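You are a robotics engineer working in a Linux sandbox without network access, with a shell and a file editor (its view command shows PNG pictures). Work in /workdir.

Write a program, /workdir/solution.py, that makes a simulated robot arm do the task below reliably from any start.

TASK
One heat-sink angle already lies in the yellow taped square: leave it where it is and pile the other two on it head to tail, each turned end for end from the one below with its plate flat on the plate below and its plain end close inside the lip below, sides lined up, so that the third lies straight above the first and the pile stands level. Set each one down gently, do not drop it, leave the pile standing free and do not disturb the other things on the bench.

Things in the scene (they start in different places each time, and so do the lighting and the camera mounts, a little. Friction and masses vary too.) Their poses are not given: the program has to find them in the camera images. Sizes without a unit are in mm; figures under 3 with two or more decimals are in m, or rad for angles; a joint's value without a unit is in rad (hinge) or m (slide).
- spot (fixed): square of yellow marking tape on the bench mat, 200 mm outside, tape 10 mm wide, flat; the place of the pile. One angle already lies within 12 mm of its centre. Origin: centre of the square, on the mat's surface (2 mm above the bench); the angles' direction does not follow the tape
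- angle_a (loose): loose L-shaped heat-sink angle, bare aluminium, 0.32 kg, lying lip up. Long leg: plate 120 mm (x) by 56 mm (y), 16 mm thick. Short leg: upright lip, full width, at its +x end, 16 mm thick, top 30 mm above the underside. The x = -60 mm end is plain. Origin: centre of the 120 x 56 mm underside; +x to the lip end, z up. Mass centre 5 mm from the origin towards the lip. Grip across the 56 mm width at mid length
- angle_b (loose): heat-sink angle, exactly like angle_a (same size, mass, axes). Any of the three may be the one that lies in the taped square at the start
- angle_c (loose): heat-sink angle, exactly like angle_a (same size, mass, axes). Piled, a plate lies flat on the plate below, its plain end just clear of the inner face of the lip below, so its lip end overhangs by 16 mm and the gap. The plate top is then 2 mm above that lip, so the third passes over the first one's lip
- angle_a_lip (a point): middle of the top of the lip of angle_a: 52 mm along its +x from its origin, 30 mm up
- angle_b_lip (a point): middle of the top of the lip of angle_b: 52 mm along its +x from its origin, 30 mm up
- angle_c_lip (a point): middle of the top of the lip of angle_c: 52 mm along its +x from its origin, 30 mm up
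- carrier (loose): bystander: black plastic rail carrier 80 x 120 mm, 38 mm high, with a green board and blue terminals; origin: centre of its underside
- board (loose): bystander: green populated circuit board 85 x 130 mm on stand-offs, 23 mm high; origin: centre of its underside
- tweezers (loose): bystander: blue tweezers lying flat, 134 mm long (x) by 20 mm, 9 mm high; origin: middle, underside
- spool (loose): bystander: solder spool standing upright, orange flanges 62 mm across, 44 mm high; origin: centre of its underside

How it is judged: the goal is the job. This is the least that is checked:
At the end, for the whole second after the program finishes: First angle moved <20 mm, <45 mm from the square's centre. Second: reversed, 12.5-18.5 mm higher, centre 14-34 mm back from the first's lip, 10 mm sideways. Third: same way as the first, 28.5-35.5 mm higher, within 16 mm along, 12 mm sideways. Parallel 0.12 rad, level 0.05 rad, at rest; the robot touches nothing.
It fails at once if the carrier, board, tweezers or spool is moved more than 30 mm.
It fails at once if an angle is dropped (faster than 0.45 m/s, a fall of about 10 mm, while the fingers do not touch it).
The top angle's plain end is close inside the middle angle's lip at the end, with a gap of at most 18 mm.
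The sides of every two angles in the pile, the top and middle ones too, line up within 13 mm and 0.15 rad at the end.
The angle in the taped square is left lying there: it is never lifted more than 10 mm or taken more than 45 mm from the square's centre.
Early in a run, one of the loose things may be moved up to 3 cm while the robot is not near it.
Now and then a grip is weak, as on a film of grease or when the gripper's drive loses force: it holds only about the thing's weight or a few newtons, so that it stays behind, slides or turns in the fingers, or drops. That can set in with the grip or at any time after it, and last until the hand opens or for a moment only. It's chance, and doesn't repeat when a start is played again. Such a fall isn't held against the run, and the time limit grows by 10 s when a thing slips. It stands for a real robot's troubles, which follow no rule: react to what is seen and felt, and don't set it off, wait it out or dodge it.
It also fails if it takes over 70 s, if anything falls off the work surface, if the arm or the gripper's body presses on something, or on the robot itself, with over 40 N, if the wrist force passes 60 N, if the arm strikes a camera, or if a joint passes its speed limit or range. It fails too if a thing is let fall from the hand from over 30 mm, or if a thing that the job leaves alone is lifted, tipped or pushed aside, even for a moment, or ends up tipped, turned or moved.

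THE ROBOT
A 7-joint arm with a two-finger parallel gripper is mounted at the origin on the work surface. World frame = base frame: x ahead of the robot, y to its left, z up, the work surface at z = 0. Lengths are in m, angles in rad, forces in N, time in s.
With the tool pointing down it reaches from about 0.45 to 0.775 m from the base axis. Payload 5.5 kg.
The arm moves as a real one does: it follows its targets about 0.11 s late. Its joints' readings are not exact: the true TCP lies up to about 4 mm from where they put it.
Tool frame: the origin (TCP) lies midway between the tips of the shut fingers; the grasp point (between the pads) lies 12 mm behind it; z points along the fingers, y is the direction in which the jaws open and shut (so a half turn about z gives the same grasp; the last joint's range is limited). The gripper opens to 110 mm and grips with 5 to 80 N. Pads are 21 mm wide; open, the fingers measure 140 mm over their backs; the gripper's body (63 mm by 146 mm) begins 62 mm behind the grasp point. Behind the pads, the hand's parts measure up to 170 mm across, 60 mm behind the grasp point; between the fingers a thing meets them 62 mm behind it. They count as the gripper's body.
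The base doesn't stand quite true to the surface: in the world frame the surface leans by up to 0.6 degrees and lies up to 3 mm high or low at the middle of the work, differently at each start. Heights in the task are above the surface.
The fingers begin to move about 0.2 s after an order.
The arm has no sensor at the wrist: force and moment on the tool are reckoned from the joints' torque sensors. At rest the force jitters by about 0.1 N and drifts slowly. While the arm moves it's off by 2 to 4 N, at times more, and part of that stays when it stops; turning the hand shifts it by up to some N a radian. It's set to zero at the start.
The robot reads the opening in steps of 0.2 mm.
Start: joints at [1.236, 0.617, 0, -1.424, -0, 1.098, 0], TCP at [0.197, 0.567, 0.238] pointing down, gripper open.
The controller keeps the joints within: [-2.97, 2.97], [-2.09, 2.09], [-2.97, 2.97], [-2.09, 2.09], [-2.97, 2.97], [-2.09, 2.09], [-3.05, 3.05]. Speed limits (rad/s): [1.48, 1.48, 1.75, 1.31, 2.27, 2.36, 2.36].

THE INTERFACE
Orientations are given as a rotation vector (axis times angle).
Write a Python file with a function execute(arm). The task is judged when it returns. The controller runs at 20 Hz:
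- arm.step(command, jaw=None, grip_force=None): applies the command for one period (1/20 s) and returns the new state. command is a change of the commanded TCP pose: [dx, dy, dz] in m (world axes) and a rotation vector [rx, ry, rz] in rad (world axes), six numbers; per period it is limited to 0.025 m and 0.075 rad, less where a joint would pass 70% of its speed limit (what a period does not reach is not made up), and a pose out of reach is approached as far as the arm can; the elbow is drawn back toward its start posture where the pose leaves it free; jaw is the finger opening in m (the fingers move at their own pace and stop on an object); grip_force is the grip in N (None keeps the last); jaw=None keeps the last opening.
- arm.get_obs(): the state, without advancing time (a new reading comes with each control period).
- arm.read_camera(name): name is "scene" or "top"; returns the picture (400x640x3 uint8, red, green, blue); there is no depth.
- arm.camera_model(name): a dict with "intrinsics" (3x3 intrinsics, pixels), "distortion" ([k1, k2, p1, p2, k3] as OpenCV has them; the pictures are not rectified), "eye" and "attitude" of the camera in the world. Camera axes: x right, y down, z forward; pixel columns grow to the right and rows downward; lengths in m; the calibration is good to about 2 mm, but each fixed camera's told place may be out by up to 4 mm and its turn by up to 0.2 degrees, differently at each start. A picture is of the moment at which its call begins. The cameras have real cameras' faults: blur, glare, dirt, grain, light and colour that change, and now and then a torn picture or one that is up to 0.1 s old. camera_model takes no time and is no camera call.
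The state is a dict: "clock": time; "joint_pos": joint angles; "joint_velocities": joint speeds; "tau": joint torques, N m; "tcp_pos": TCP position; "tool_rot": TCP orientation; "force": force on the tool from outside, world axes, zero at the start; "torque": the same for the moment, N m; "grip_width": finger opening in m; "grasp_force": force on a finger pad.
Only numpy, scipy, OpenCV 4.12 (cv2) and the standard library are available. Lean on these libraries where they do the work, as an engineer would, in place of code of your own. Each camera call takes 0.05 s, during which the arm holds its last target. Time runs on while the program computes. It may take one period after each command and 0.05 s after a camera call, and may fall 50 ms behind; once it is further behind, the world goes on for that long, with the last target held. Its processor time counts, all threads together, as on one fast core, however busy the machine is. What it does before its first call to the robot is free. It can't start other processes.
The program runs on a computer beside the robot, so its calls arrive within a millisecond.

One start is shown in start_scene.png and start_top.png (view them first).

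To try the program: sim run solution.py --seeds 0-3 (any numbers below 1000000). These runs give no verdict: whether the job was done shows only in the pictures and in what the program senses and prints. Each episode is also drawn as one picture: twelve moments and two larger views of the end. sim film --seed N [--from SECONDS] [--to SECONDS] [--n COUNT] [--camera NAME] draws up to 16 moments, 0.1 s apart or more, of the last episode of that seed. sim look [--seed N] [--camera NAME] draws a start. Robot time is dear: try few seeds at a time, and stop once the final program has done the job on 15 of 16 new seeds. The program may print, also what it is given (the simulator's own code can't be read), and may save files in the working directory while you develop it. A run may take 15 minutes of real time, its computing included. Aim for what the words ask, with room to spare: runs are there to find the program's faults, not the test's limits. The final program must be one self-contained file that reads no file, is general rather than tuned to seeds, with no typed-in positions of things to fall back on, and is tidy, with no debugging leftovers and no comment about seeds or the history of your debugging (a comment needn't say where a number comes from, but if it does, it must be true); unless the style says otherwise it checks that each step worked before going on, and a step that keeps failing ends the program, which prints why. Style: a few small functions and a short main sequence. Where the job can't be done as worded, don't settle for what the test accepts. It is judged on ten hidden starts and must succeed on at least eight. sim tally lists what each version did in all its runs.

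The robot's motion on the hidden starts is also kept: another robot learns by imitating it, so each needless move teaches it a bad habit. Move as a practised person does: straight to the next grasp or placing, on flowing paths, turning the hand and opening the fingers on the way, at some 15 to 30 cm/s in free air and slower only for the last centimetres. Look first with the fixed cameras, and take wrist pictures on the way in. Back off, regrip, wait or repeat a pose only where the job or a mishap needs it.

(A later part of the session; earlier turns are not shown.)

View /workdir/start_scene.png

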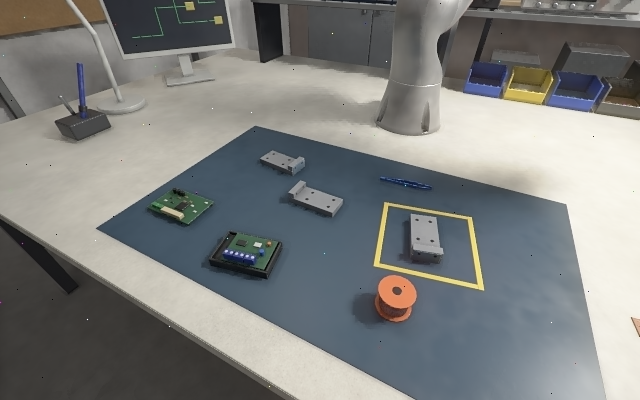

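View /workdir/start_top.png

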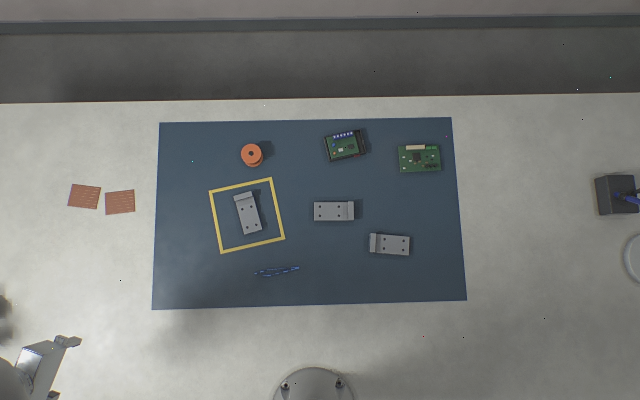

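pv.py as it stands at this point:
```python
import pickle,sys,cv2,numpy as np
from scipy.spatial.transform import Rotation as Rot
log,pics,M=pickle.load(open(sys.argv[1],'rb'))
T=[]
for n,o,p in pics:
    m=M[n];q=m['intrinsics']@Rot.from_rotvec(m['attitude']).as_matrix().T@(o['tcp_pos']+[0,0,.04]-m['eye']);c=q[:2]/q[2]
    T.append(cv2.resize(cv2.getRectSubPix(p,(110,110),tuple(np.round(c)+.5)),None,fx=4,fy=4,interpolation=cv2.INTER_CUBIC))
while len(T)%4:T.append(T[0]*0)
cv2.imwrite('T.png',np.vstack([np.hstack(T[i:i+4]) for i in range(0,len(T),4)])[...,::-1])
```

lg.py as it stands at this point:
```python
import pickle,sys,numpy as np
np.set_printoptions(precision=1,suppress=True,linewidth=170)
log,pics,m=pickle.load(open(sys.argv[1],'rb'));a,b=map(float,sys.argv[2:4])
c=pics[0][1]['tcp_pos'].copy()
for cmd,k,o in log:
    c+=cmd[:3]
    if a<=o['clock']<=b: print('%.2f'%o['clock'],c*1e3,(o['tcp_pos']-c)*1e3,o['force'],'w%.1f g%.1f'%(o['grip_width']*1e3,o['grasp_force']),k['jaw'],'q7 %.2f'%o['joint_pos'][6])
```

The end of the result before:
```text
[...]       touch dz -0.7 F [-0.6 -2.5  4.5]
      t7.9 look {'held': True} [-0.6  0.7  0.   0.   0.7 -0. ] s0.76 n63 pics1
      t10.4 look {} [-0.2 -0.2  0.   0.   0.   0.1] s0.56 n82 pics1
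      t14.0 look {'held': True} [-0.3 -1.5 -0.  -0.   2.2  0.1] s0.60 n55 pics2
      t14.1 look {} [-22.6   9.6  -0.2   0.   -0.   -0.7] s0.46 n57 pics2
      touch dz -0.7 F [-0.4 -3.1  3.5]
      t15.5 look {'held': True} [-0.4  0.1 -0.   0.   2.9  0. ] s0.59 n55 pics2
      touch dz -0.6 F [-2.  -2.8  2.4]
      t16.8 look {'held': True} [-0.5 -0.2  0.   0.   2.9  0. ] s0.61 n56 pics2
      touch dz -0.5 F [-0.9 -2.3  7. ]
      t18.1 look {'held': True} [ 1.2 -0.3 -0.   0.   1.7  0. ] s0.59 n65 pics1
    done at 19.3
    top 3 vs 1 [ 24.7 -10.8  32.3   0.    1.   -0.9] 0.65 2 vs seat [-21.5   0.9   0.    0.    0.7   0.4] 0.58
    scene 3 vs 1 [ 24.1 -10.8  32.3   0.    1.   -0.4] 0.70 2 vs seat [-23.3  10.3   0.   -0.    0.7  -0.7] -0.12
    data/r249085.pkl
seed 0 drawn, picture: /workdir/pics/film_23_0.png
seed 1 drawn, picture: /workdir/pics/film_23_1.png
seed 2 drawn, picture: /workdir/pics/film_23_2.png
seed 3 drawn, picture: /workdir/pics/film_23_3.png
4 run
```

```bash
cd /workdir; cat > pv.py <<'E'
import pickle,sys,cv2,numpy as np
from scipy.spatial.transform import Rotation as Rot
T=[]
for f in sys.argv[1:]:
  log,pics,M=pickle.load(open(f,'rb'));last=None
  for n,o,p in pics[2:]:
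    if n=='top' or (last is not None and np.linalg.norm(o['tcp_pos']-last)<.01):continue
    last=o['tcp_pos']
    m=M[n];q=m['intrinsics']@Rot.from_rotvec(m['attitude']).as_matrix().T@(np.r_[o['tcp_pos'][:2],.04]-m['eye']);c=q[:2]/q[2]
    if o['tcp_pos'][2]>.19: continue
    T.append(cv2.resize(cv2.getRectSubPix(p,(100,100),tuple(np.round(c)+.5)),None,fx=3.6,fy=3.6,interpolation=cv2.INTER_CUBIC))
    cv2.putText(T[-1],f[-10:-4]+' %.1f'%o['clock'],(5,20),0,.6,(255,255,0),2)
while len(T)%5:T.append(T[0]*0)
cv2.imwrite('T.png',np.vstack([np.hstack(T[i:i+5]) for i in range(0,len(T),5)])[...,::-1])
E
python3 pv.py data/r388199.pkl data/r217816.pkl data/r128652.pkl data/r249085.pkl; python3 lg.py data/r388199.pkl 3 9
```

View /workdir/T.png

```text
3.00 [573.7  16.1  83.7] [-0.3 25.4  5.6] [-1.2  0.8 -0.9] w84.1 g0.0 0.084 q7 -1.39
3.05 [573.5   5.3  81.3] [ 0.2 23.5  5.2] [-0.1  0.  -1.4] w84.1 g0.0 0.084 q7 -1.42
3.10 [573.2  -3.6  79.3] [ 0.5 20.3  4.5] [-1.6 -0.2 -0.5] w84.1 g0.0 0.084 q7 -1.44
3.15 [572.9 -10.2  77.8] [ 0.7 16.4  3.7] [-2.  -0.4 -1.2] w84.1 g0.0 0.084 q7 -1.46
3.25 [572.6 -14.5  76.7] [0.3 7.  1.7] [-2.  -0.1  0.3] w84.1 g0.0 0.084 q7 -1.49
3.30 [572.5 -16.8  75. ] [0.3 5.9 2.6] [-2.7  1.4 -0.6] w84.1 g0.0 0.084 q7 -1.50
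3.35 [572.6 -17.6  71.7] [0.2 3.6 4.6] [-2.5 -0.1  0.9] w84.1 g0.0 0.084 q7 -1.50
3.40 [572.6 -17.7  66.4] [0.1 1.6 7.8] [-3.1  0.3  1.9] w84.1 g0.0 0.084 q7 -1.51
3.45 [572.6 -17.7  59. ] [ 0.2  0.5 11.6] [-2.9  0.5  3.3] w84.1 g0.0 0.084 q7 -1.51
3.50 [572.6 -17.7  50.1] [ 0.2  0.1 15. ] [-2.5  1.1  2.3] w84.1 g0.0 0.084 q7 -1.51
3.55 [572.6 -17.7  40.7] [ 0.3  0.  17.2] [-2.9  0.7  1.4] w84.1 g0.0 0.084 q7 -1.51
3.60 [572.6 -17.7  31.8] [ 0.2  0.  17.7] [-2.5 -0.7 -0. ] w84.1 g0.0 0.084 q7 -1.51
3.65 [572.6 -17.7  24.4] [ 0.2  0.  16.3] [-2.5  1.2 -0.2] w84.1 g0.0 0.084 q7 -1.51
3.70 [572.6 -17.7  19. ] [ 0.   0.  13.4] [-1.9  0.5 -1.2] w84.1 g0.0 0.084 q7 -1.51
3.75 [572.6 -17.7  16. ] [-0.1  0.   9.5] [-2.6  1.  -2.5] w84.1 g0.0 0.084 q7 -1.51
3.80 [572.6 -17.7  14.8] [-0.1  0.   5.6] [-2.2 -0.2 -1. ] w84.1 g0.0 0.0 q7 -1.51
3.85 [572.6 -17.7  14.6] [-0.2  0.   2.5] [-2.9 -0.2 -0.4] w84.1 g0.0 0.0 q7 -1.51
3.90 [572.6 -17.7  14.6] [-0.2  0.   0.9] [-2.3  0.3 -0.3] w84.1 g0.0 0.0 q7 -1.51
3.95 [572.6 -17.7  14.6] [-0.1  0.   0.3] [-2.9  0.7  0.4] w84.1 g0.0 0.0 q7 -1.51
4.00 [572.6 -17.7  14.6] [-0.1  0.   0.1] [-3.   1.   0.7] w74.9 g0.0 0.0 q7 -1.51
4.05 [572.6 -17.7  14.6] [-0. -0.  0.] [-0.1  1.5  0.9] w58.1 g6.3 0.0 q7 -1.51
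4.10 [572.6 -17.7  14.6] [-0.1  0.  -0. ] [-3.1  1.3  0.8] w55.8 g30.0 0.0 q7 -1.51
4.15 [572.6 -17.7  14.6] [-0.1 -0.  -0. ] [-3.3  1.4  1.1] w55.8 g30.0 0.0 q7 -1.51
4.20 [572.6 -17.7  14.8] [-0.1 -0.  -0.1] [-3.2  1.3  0.5] w55.8 g30.0 0.0 q7 -1.51
4.25 [572.6 -17.7  16. ] [-0.1 -0.  -1.3] [-2.4  1.2 -3.3] w55.8 g30.0 0.0 q7 -1.51
4.30 [572.6 -17.7  19. ] [-0.2  0.  -3.9] [-2.1  1.1 -5.5] w55.8 g30.0 0.0 q7 -1.51
4.35 [572.6 -17.7  24.4] [-0.2  0.  -7.5] [-3.   0.  -7.7] w55.8 g30.0 0.0 q7 -1.51
4.40 [572.6 -17.7  31.8] [ -0.3   0.  -11.6] [-2.6  0.2 -8. ] w55.8 g30.0 0.0 q7 -1.51
4.45 [572.6 -17.7  40.7] [ -0.3   0.  -15.1] [-1.8 -0.2 -7.6] w55.8 g30.0 0.0 q7 -1.51
4.50 [572.6 -17.7  50.1] [ -0.3   0.  -17.4] [-2.3 -0.4 -6.4] w55.8 g30.0 0.0 q7 -1.51
4.55 [572.6 -17.7  59. ] [ -0.2   0.  -17.8] [-2.2  0.6 -5.9] w55.8 g30.0 0.0 q7 -1.51
4.60 [572.6 -17.6  66.4] [ -0.1  -0.1 -16.4] [-2.3  0.5 -4.2] w55.8 g30.0 0.0 q7 -1.51
4.65 [572.8 -16.8  71.7] [ -0.2  -0.9 -13.5] [-2.3 -0.4 -3.9] w55.8 g30.0 0.0 q7 -1.51
4.70 [573.3 -14.5  74.8] [-0.6 -2.8 -9.6] [-2.3 -0.3 -1.9] w55.8 g30.0 0.0 q7 -1.51
4.75 [574.3 -10.3  76. ] [-1.2 -5.9 -5.6] [-2.3 -2.2 -3.5] w55.8 g30.0 0.0 q7 -1.51
4.80 [575.7  -3.9  76.1] [-2.  -9.7 -2.6] [-3.2 -2.  -3.3] w55.8 g30.0 0.0 q7 -1.50
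4.85 [577.5   4.8  76.1] [ -2.8 -14.   -1. ] [-2.7 -3.6 -3.7] w55.8 g30.0 0.0 q7 -1.49
4.90 [579.6  15.5  76.1] [ -3.5 -18.2  -0.4] [-2.9 -3.1 -3.9] w55.8 g30.0 0.0 q7 -1.47
4.95 [581.6  27.8  76.1] [ -3.8 -21.8  -0.2] [-2.2 -3.2 -4.5] w55.8 g30.0 0.0 q7 -1.45
5.00 [583.6  40.9  76.1] [ -3.8 -24.5  -0.1] [-2.7 -2.4 -4.7] w55.8 g30.0 0.0 q7 -1.42
5.05 [585.2  54.2  76.1] [ -3.5 -25.9  -0.1] [-1.7 -1.6 -4.4] w55.8 g30.0 0.0 q7 -1.39
5.10 [586.5  67.6  76.1] [ -3.  -26.5  -0.1] [-2.4 -1.  -3.9] w55.8 g30.0 0.0 q7 -1.36
5.15 [587.5  81.1  76.1] [ -2.4 -26.8  -0.1] [-2.8 -0.9 -3. ] w55.8 g30.0 0.0 q7 -1.32
5.20 [588.2  94.7  76.1] [ -1.8 -27.   -0.1] [-1.1 -0.3 -4.8] w55.8 g30.0 0.0 q7 -1.29
5.25 [588.6 108.4  76.1] [ -1.1 -27.2  -0.1] [-1.9 -2.3 -4.2] w55.8 g30.0 0.0 q7 -1.25
5.30 [588.6 122.1  76.1] [ -0.5 -27.3  -0.1] [ 0.   0.2 -5. ] w55.8 g30.0 0.0 q7 -1.22
5.35 [588.4 135.9  76.1] [  0.1 -27.4  -0.1] [-0.8 -1.  -3. ] w55.8 g30.0 0.0 q7 -1.18
5.40 [587.8 149.7  76.1] [  0.8 -27.5  -0.1] [-0.9 -1.4 -5. ] w55.8 g30.0 0.0 q7 -1.15
5.45 [586.9 163.4  76.1] [  1.4 -27.5  -0.1] [-0.9  0.1 -3.7] w55.8 g30.0 0.0 q7 -1.11
5.50 [585.8 176.4  76.1] [  2.  -26.7  -0.1] [-0.5 -0.  -4.6] w55.8 g30.0 0.0 q7 -1.07
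5.55 [584.5 187.8  76.1] [  2.3 -24.7  -0.1] [-0.4  1.8 -3.3] w55.8 g30.0 0.0 q7 -1.04
5.60 [583.4 197.2  76.1] [  2.4 -21.5  -0.1] [-0.7  2.3 -3.5] w55.8 g30.0 0.0 q7 -1.01
5.65 [582.4 204.2  76.1] [  2.1 -17.3  -0.1] [-0.9  1.2 -3.7] w55.8 g30.0 0.0 q7 -0.98
5.70 [581.7 208.8  76.1] [  1.7 -12.7  -0.1] [-0.   1.7 -5. ] w55.8 g30.0 0.0 q7 -0.96
5.75 [581.3 211.3  76.1] [ 1.1 -8.3 -0.1] [-0.5  2.6 -3.7] w55.8 g30.0 0.0 q7 -0.94
5.80 [581.2 212.2  76.1] [ 0.5 -4.6 -0.1] [-1.3  2.1 -4.5] w55.8 g30.0 0.0 q7 -0.93
5.85 [581.2 212.3  76.1] [ 0.1 -2.  -0.1] [-0.1  1.7 -4.5] w55.8 g30.0 0.0 q7 -0.92
5.90 [581.2 212.3  76.1] [-0.1 -0.6 -0.2] [-0.2 -0.4 -3.9] w55.8 g30.0 0.0 q7 -0.91
5.95 [581.2 212.3  76.1] [-0.1 -0.2 -0.2] [ 0.3 -1.2 -4.3] w55.8 g30.0 0.0 q7 -0.91
6.15 [581.2 212.5  76.1] [-0.2 -0.3 -0.1] [ 0.2 -0.8 -4.4] w55.9 g12.0 0.0 q7 -0.91
6.20 [581.8 213.8  76.1] [-0.8 -1.4 -0.1] [ 0.1 -1.4 -4.3] w55.9 g12.0 0.0 q7 -0.91
6.25 [583.1 216.6  76.1] [-1.8 -3.6 -0.1] [-0.7 -2.  -4.6] w55.9 g12.0 0.0 q7 -0.91
6.30 [584.8 220.2  76. ] [-2.6 -5.7  0. ] [-1.2 -1.3 -4.1] w55.9 g12.0 0.0 q7 -0.91
6.35 [586.3 223.8  74.6] [-3.  -6.7  1.3] [-0.5 -1.1 -3.2] w55.9 g12.0 0.0 q7 -0.90
6.40 [587.6 226.6  71.3] [-2.8 -6.3  4. ] [-0.8 -0.9 -2.2] w55.9 g12.0 0.0 q7 -0.90
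6.45 [588.2 228.   66. ] [-1.9 -4.5  7.5] [-0.6  0.8 -1.4] w55.9 g12.0 0.0 q7 -0.90
6.50 [588.3 228.2  59.2] [-0.9 -2.1 10.9] [-0.9  0.5 -1. ] w55.9 g12.0 0.0 q7 -0.90
6.55 [588.3 228.2  52.1] [-0.3 -0.8 12.9] [-0.9  1.2 -1.7] w55.9 g12.0 0.0 q7 -0.90
6.60 [588.3 228.2  45.3] [-0.1 -0.3 13.3] [-0.2 -0.2 -2.1] w55.9 g12.0 0.0 q7 -0.90
6.65 [588.3 228.2  39.9] [-0.1 -0.1 12. ] [ 0.1  0.5 -3.6] w55.9 g12.0 0.0 q7 -0.90
6.70 [588.3 228.2  36.6] [-0.1 -0.1  9.2] [ 0.4  1.1 -4.8] w55.9 g12.0 0.0 q7 -0.89
6.75 [588.3 228.2  35.3] [-0.2 -0.1  5.5] [-1.2  0.6 -4.9] w55.9 g12.0 0.0 q7 -0.89
6.80 [588.3 228.2  34.8] [-0.3 -0.1  2.8] [-1.8  0.7 -5.1] w55.9 g12.0 0.0 q7 -0.89
6.85 [588.3 228.2  34.4] [-0.3 -0.1  1.4] [-0.7  0.8 -4.7] w55.9 g12.0 0.0 q7 -0.89
6.90 [588.3 228.2  34.1] [-0.2 -0.1  0.8] [-0.8  1.  -2.4] w55.9 g12.0 0.0 q7 -0.89
6.95 [588.3 228.2  33.7] [-0.2 -0.1  0.6] [-1.1  0.7 -2.6] w55.9 g12.0 0.0 q7 -0.89
7.00 [588.3 228.2  33.4] [-0.2 -0.1  0.6] [-1.3  0.8 -3.2] w55.9 g12.0 0.0 q7 -0.89
7.05 [588.3 228.2  33. ] [-0.1 -0.1  0.6] [-1.2  0.3 -3.2] w55.9 g12.0 0.0 q7 -0.89
7.10 [588.3 228.2  32.7] [-0.1 -0.   0.6] [-1.3  0.9 -3. ] w55.9 g12.0 0.0 q7 -0.89
7.15 [588.3 228.2  32.3] [-0.1 -0.   0.6] [-1.3  0.7 -2.5] w55.9 g12.0 0.0 q7 -0.89
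7.20 [588.3 228.2  32. ] [-0.1 -0.   0.6] [-0.6  1.4 -2.9] w55.9 g12.0 0.0 q7 -0.89
7.25 [588.3 228.2  31.6] [-0.1 -0.1  0.6] [-2.   0.   5.7] w55.9 g12.0 0.0 q7 -0.89
7.30 [588.3 228.2  32.2] [-0.  -0.  -0.1] [-2.9 -0.6 12.3] w55.9 g12.0 0.0 q7 -0.89
7.35 [588.3 228.2  32.2] [-0.  0. -0.] [-1.9 -0.1  5.8] w55.9 g12.0 0.0 q7 -0.89
7.45 [588.3 228.2  32.2] [-0. -0.  0.] [-1.2  0.   2.5] w55.9 g12.0 0.084 q7 -0.89
7.50 [588.3 228.2  32.2] [-0. -0.  0.] [-1.   0.   2.4] w55.9 g12.0 0.084 q7 -0.89
7.55 [588.3 228.2  32.2] [-0. -0.  0.] [-1.   0.1  2.4] w55.9 g12.0 0.084 q7 -0.89
7.60 [588.3 228.2  32.2] [-0. -0.  0.] [-1.   0.1  2.4] w55.9 g12.0 0.084 q7 -0.89
7.65 [588.3 228.2  32.2] [0. 0. 0.] [-0.2  0.6  0. ] w65.1 g0.0 0.084 q7 -0.89
7.70 [588.3 228.2  32.2] [-0. -0.  0.] [-0.2  0.7  0. ] w77.1 g0.0 0.084 q7 -0.89
7.75 [588.3 228.2  32.4] [-0.  -0.  -0.2] [-0.1  0.7 -0.2] w81.6 g0.0 0.084 q7 -0.89
7.80 [588.3 228.2  33.8] [-0.  -0.  -1.5] [-0.1  0.8 -0.6] w83.1 g0.0 0.084 q7 -0.89
7.85 [588.3 228.2  37.2] [-0.1 -0.  -4.3] [ 0.3  0.5 -1.3] w83.8 g0.0 0.084 q7 -0.89
7.90 [588.3 228.2  42.9] [-0.1 -0.  -8.1] [ 0.   0.8 -2.5] w83.9 g0.0 0.084 q7 -0.89
7.95 [588.3 228.2  50.2] [ -0.2  -0.1 -11.8] [-1.4  0.3 -2.9] w83.9 g0.0 0.084 q7 -0.88
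8.00 [588.3 228.2  58.1] [ -0.2  -0.1 -14.2] [-0.9  0.7 -2.4] w84.1 g0.0 0.084 q7 -0.88
8.05 [588.3 228.1  65.5] [ -0.2   0.  -14.7] [ 0.1  0.9 -2. ] w84.1 g0.0 0.084 q7 -0.88
8.10 [588.6 227.2  71.1] [ -0.4   0.9 -13.1] [-0.2  1.1 -1.1] w84.1 g0.0 0.084 q7 -0.88
8.15 [589.5 224.9  74.6] [-1.   2.8 -9.8] [-0.9  1.   0.1] w84.1 g0.0 0.084 q7 -0.88
8.20 [591.1 220.6  76. ] [-2.   6.  -5.9] [-1.3  1.9  1.1] w84.1 g0.0 0.084 q7 -0.88
8.25 [593.5 214.2  76.1] [-3.4  9.8 -2.7] [-2.   2.1  0.8] w84.1 g0.0 0.084 q7 -0.88
8.30 [596.5 205.4  76.1] [-4.8 14.1 -1. ] [-1.6  3.5  0.4] w84.1 g0.0 0.084 q7 -0.88
8.35 [600.1 194.7  76.1] [-6.1 18.3 -0.3] [-1.   2.9 -1. ] w84.1 g0.0 0.084 q7 -0.87
8.40 [604.  182.4  76.1] [-6.9 21.9 -0.1] [-1.5  3.9 -0.3] w84.1 g0.0 0.084 q7 -0.86
8.45 [607.8 169.2  76.1] [-7.3 24.5 -0. ] [-0.1  3.5 -0. ] w84.1 g0.0 0.084 q7 -0.86
8.50 [611.3 155.8  76.1] [-7.1 25.9 -0. ] [ 0.5  3.  -0.8] w84.1 g0.0 0.084 q7 -0.85
8.55 [614.5 142.4  76.1] [-6.7 26.5 -0. ] [-0.1  1.9 -0.2] w84.1 g0.0 0.084 q7 -0.84
8.60 [617.5 128.9  76.1] [-6.1 26.8 -0. ] [ 1.4 -0.1 -0.8] w84.1 g0.0 0.084 q7 -0.83
8.65 [620.2 115.4  76.1] [-5.6 26.9 -0. ] [ 1.   0.7 -0.1] w84.1 g0.0 0.084 q7 -0.82
8.70 [622.5 101.8  76.1] [-5. 27. -0.] [0.9 1.3 0.3] w84.1 g0.0 0.084 q7 -0.81
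8.75 [624.6  88.1  76.1] [-4.4 27.1 -0. ] [ 2.   1.3 -1.1] w84.1 g0.0 0.084 q7 -0.80
8.80 [626.3  74.4  76.1] [-3.8 27.2 -0. ] [ 2.2  1.1 -1. ] w84.1 g0.0 0.084 q7 -0.79
8.85 [627.8  60.7  76.1] [-3.2 27.3 -0. ] [ 1.8  0.7 -0.3] w84.1 g0.0 0.084 q7 -0.78
8.90 [629.   47.   76.1] [-2.6 27.4  0. ] [ 2.2 -0.8 -0.9] w84.1 g0.0 0.084 q7 -0.77
8.95 [629.8  33.2  76.1] [-2.  27.4 -0. ] [ 1.7 -0.9 -0.5] w84.1 g0.0 0.084 q7 -0.76
9.00 [630.4  19.4  76.1] [-1.4 27.5 -0. ] [ 1.7 -0.4 -0.2] w84.1 g0.0 0.084 q7 -0.75
```

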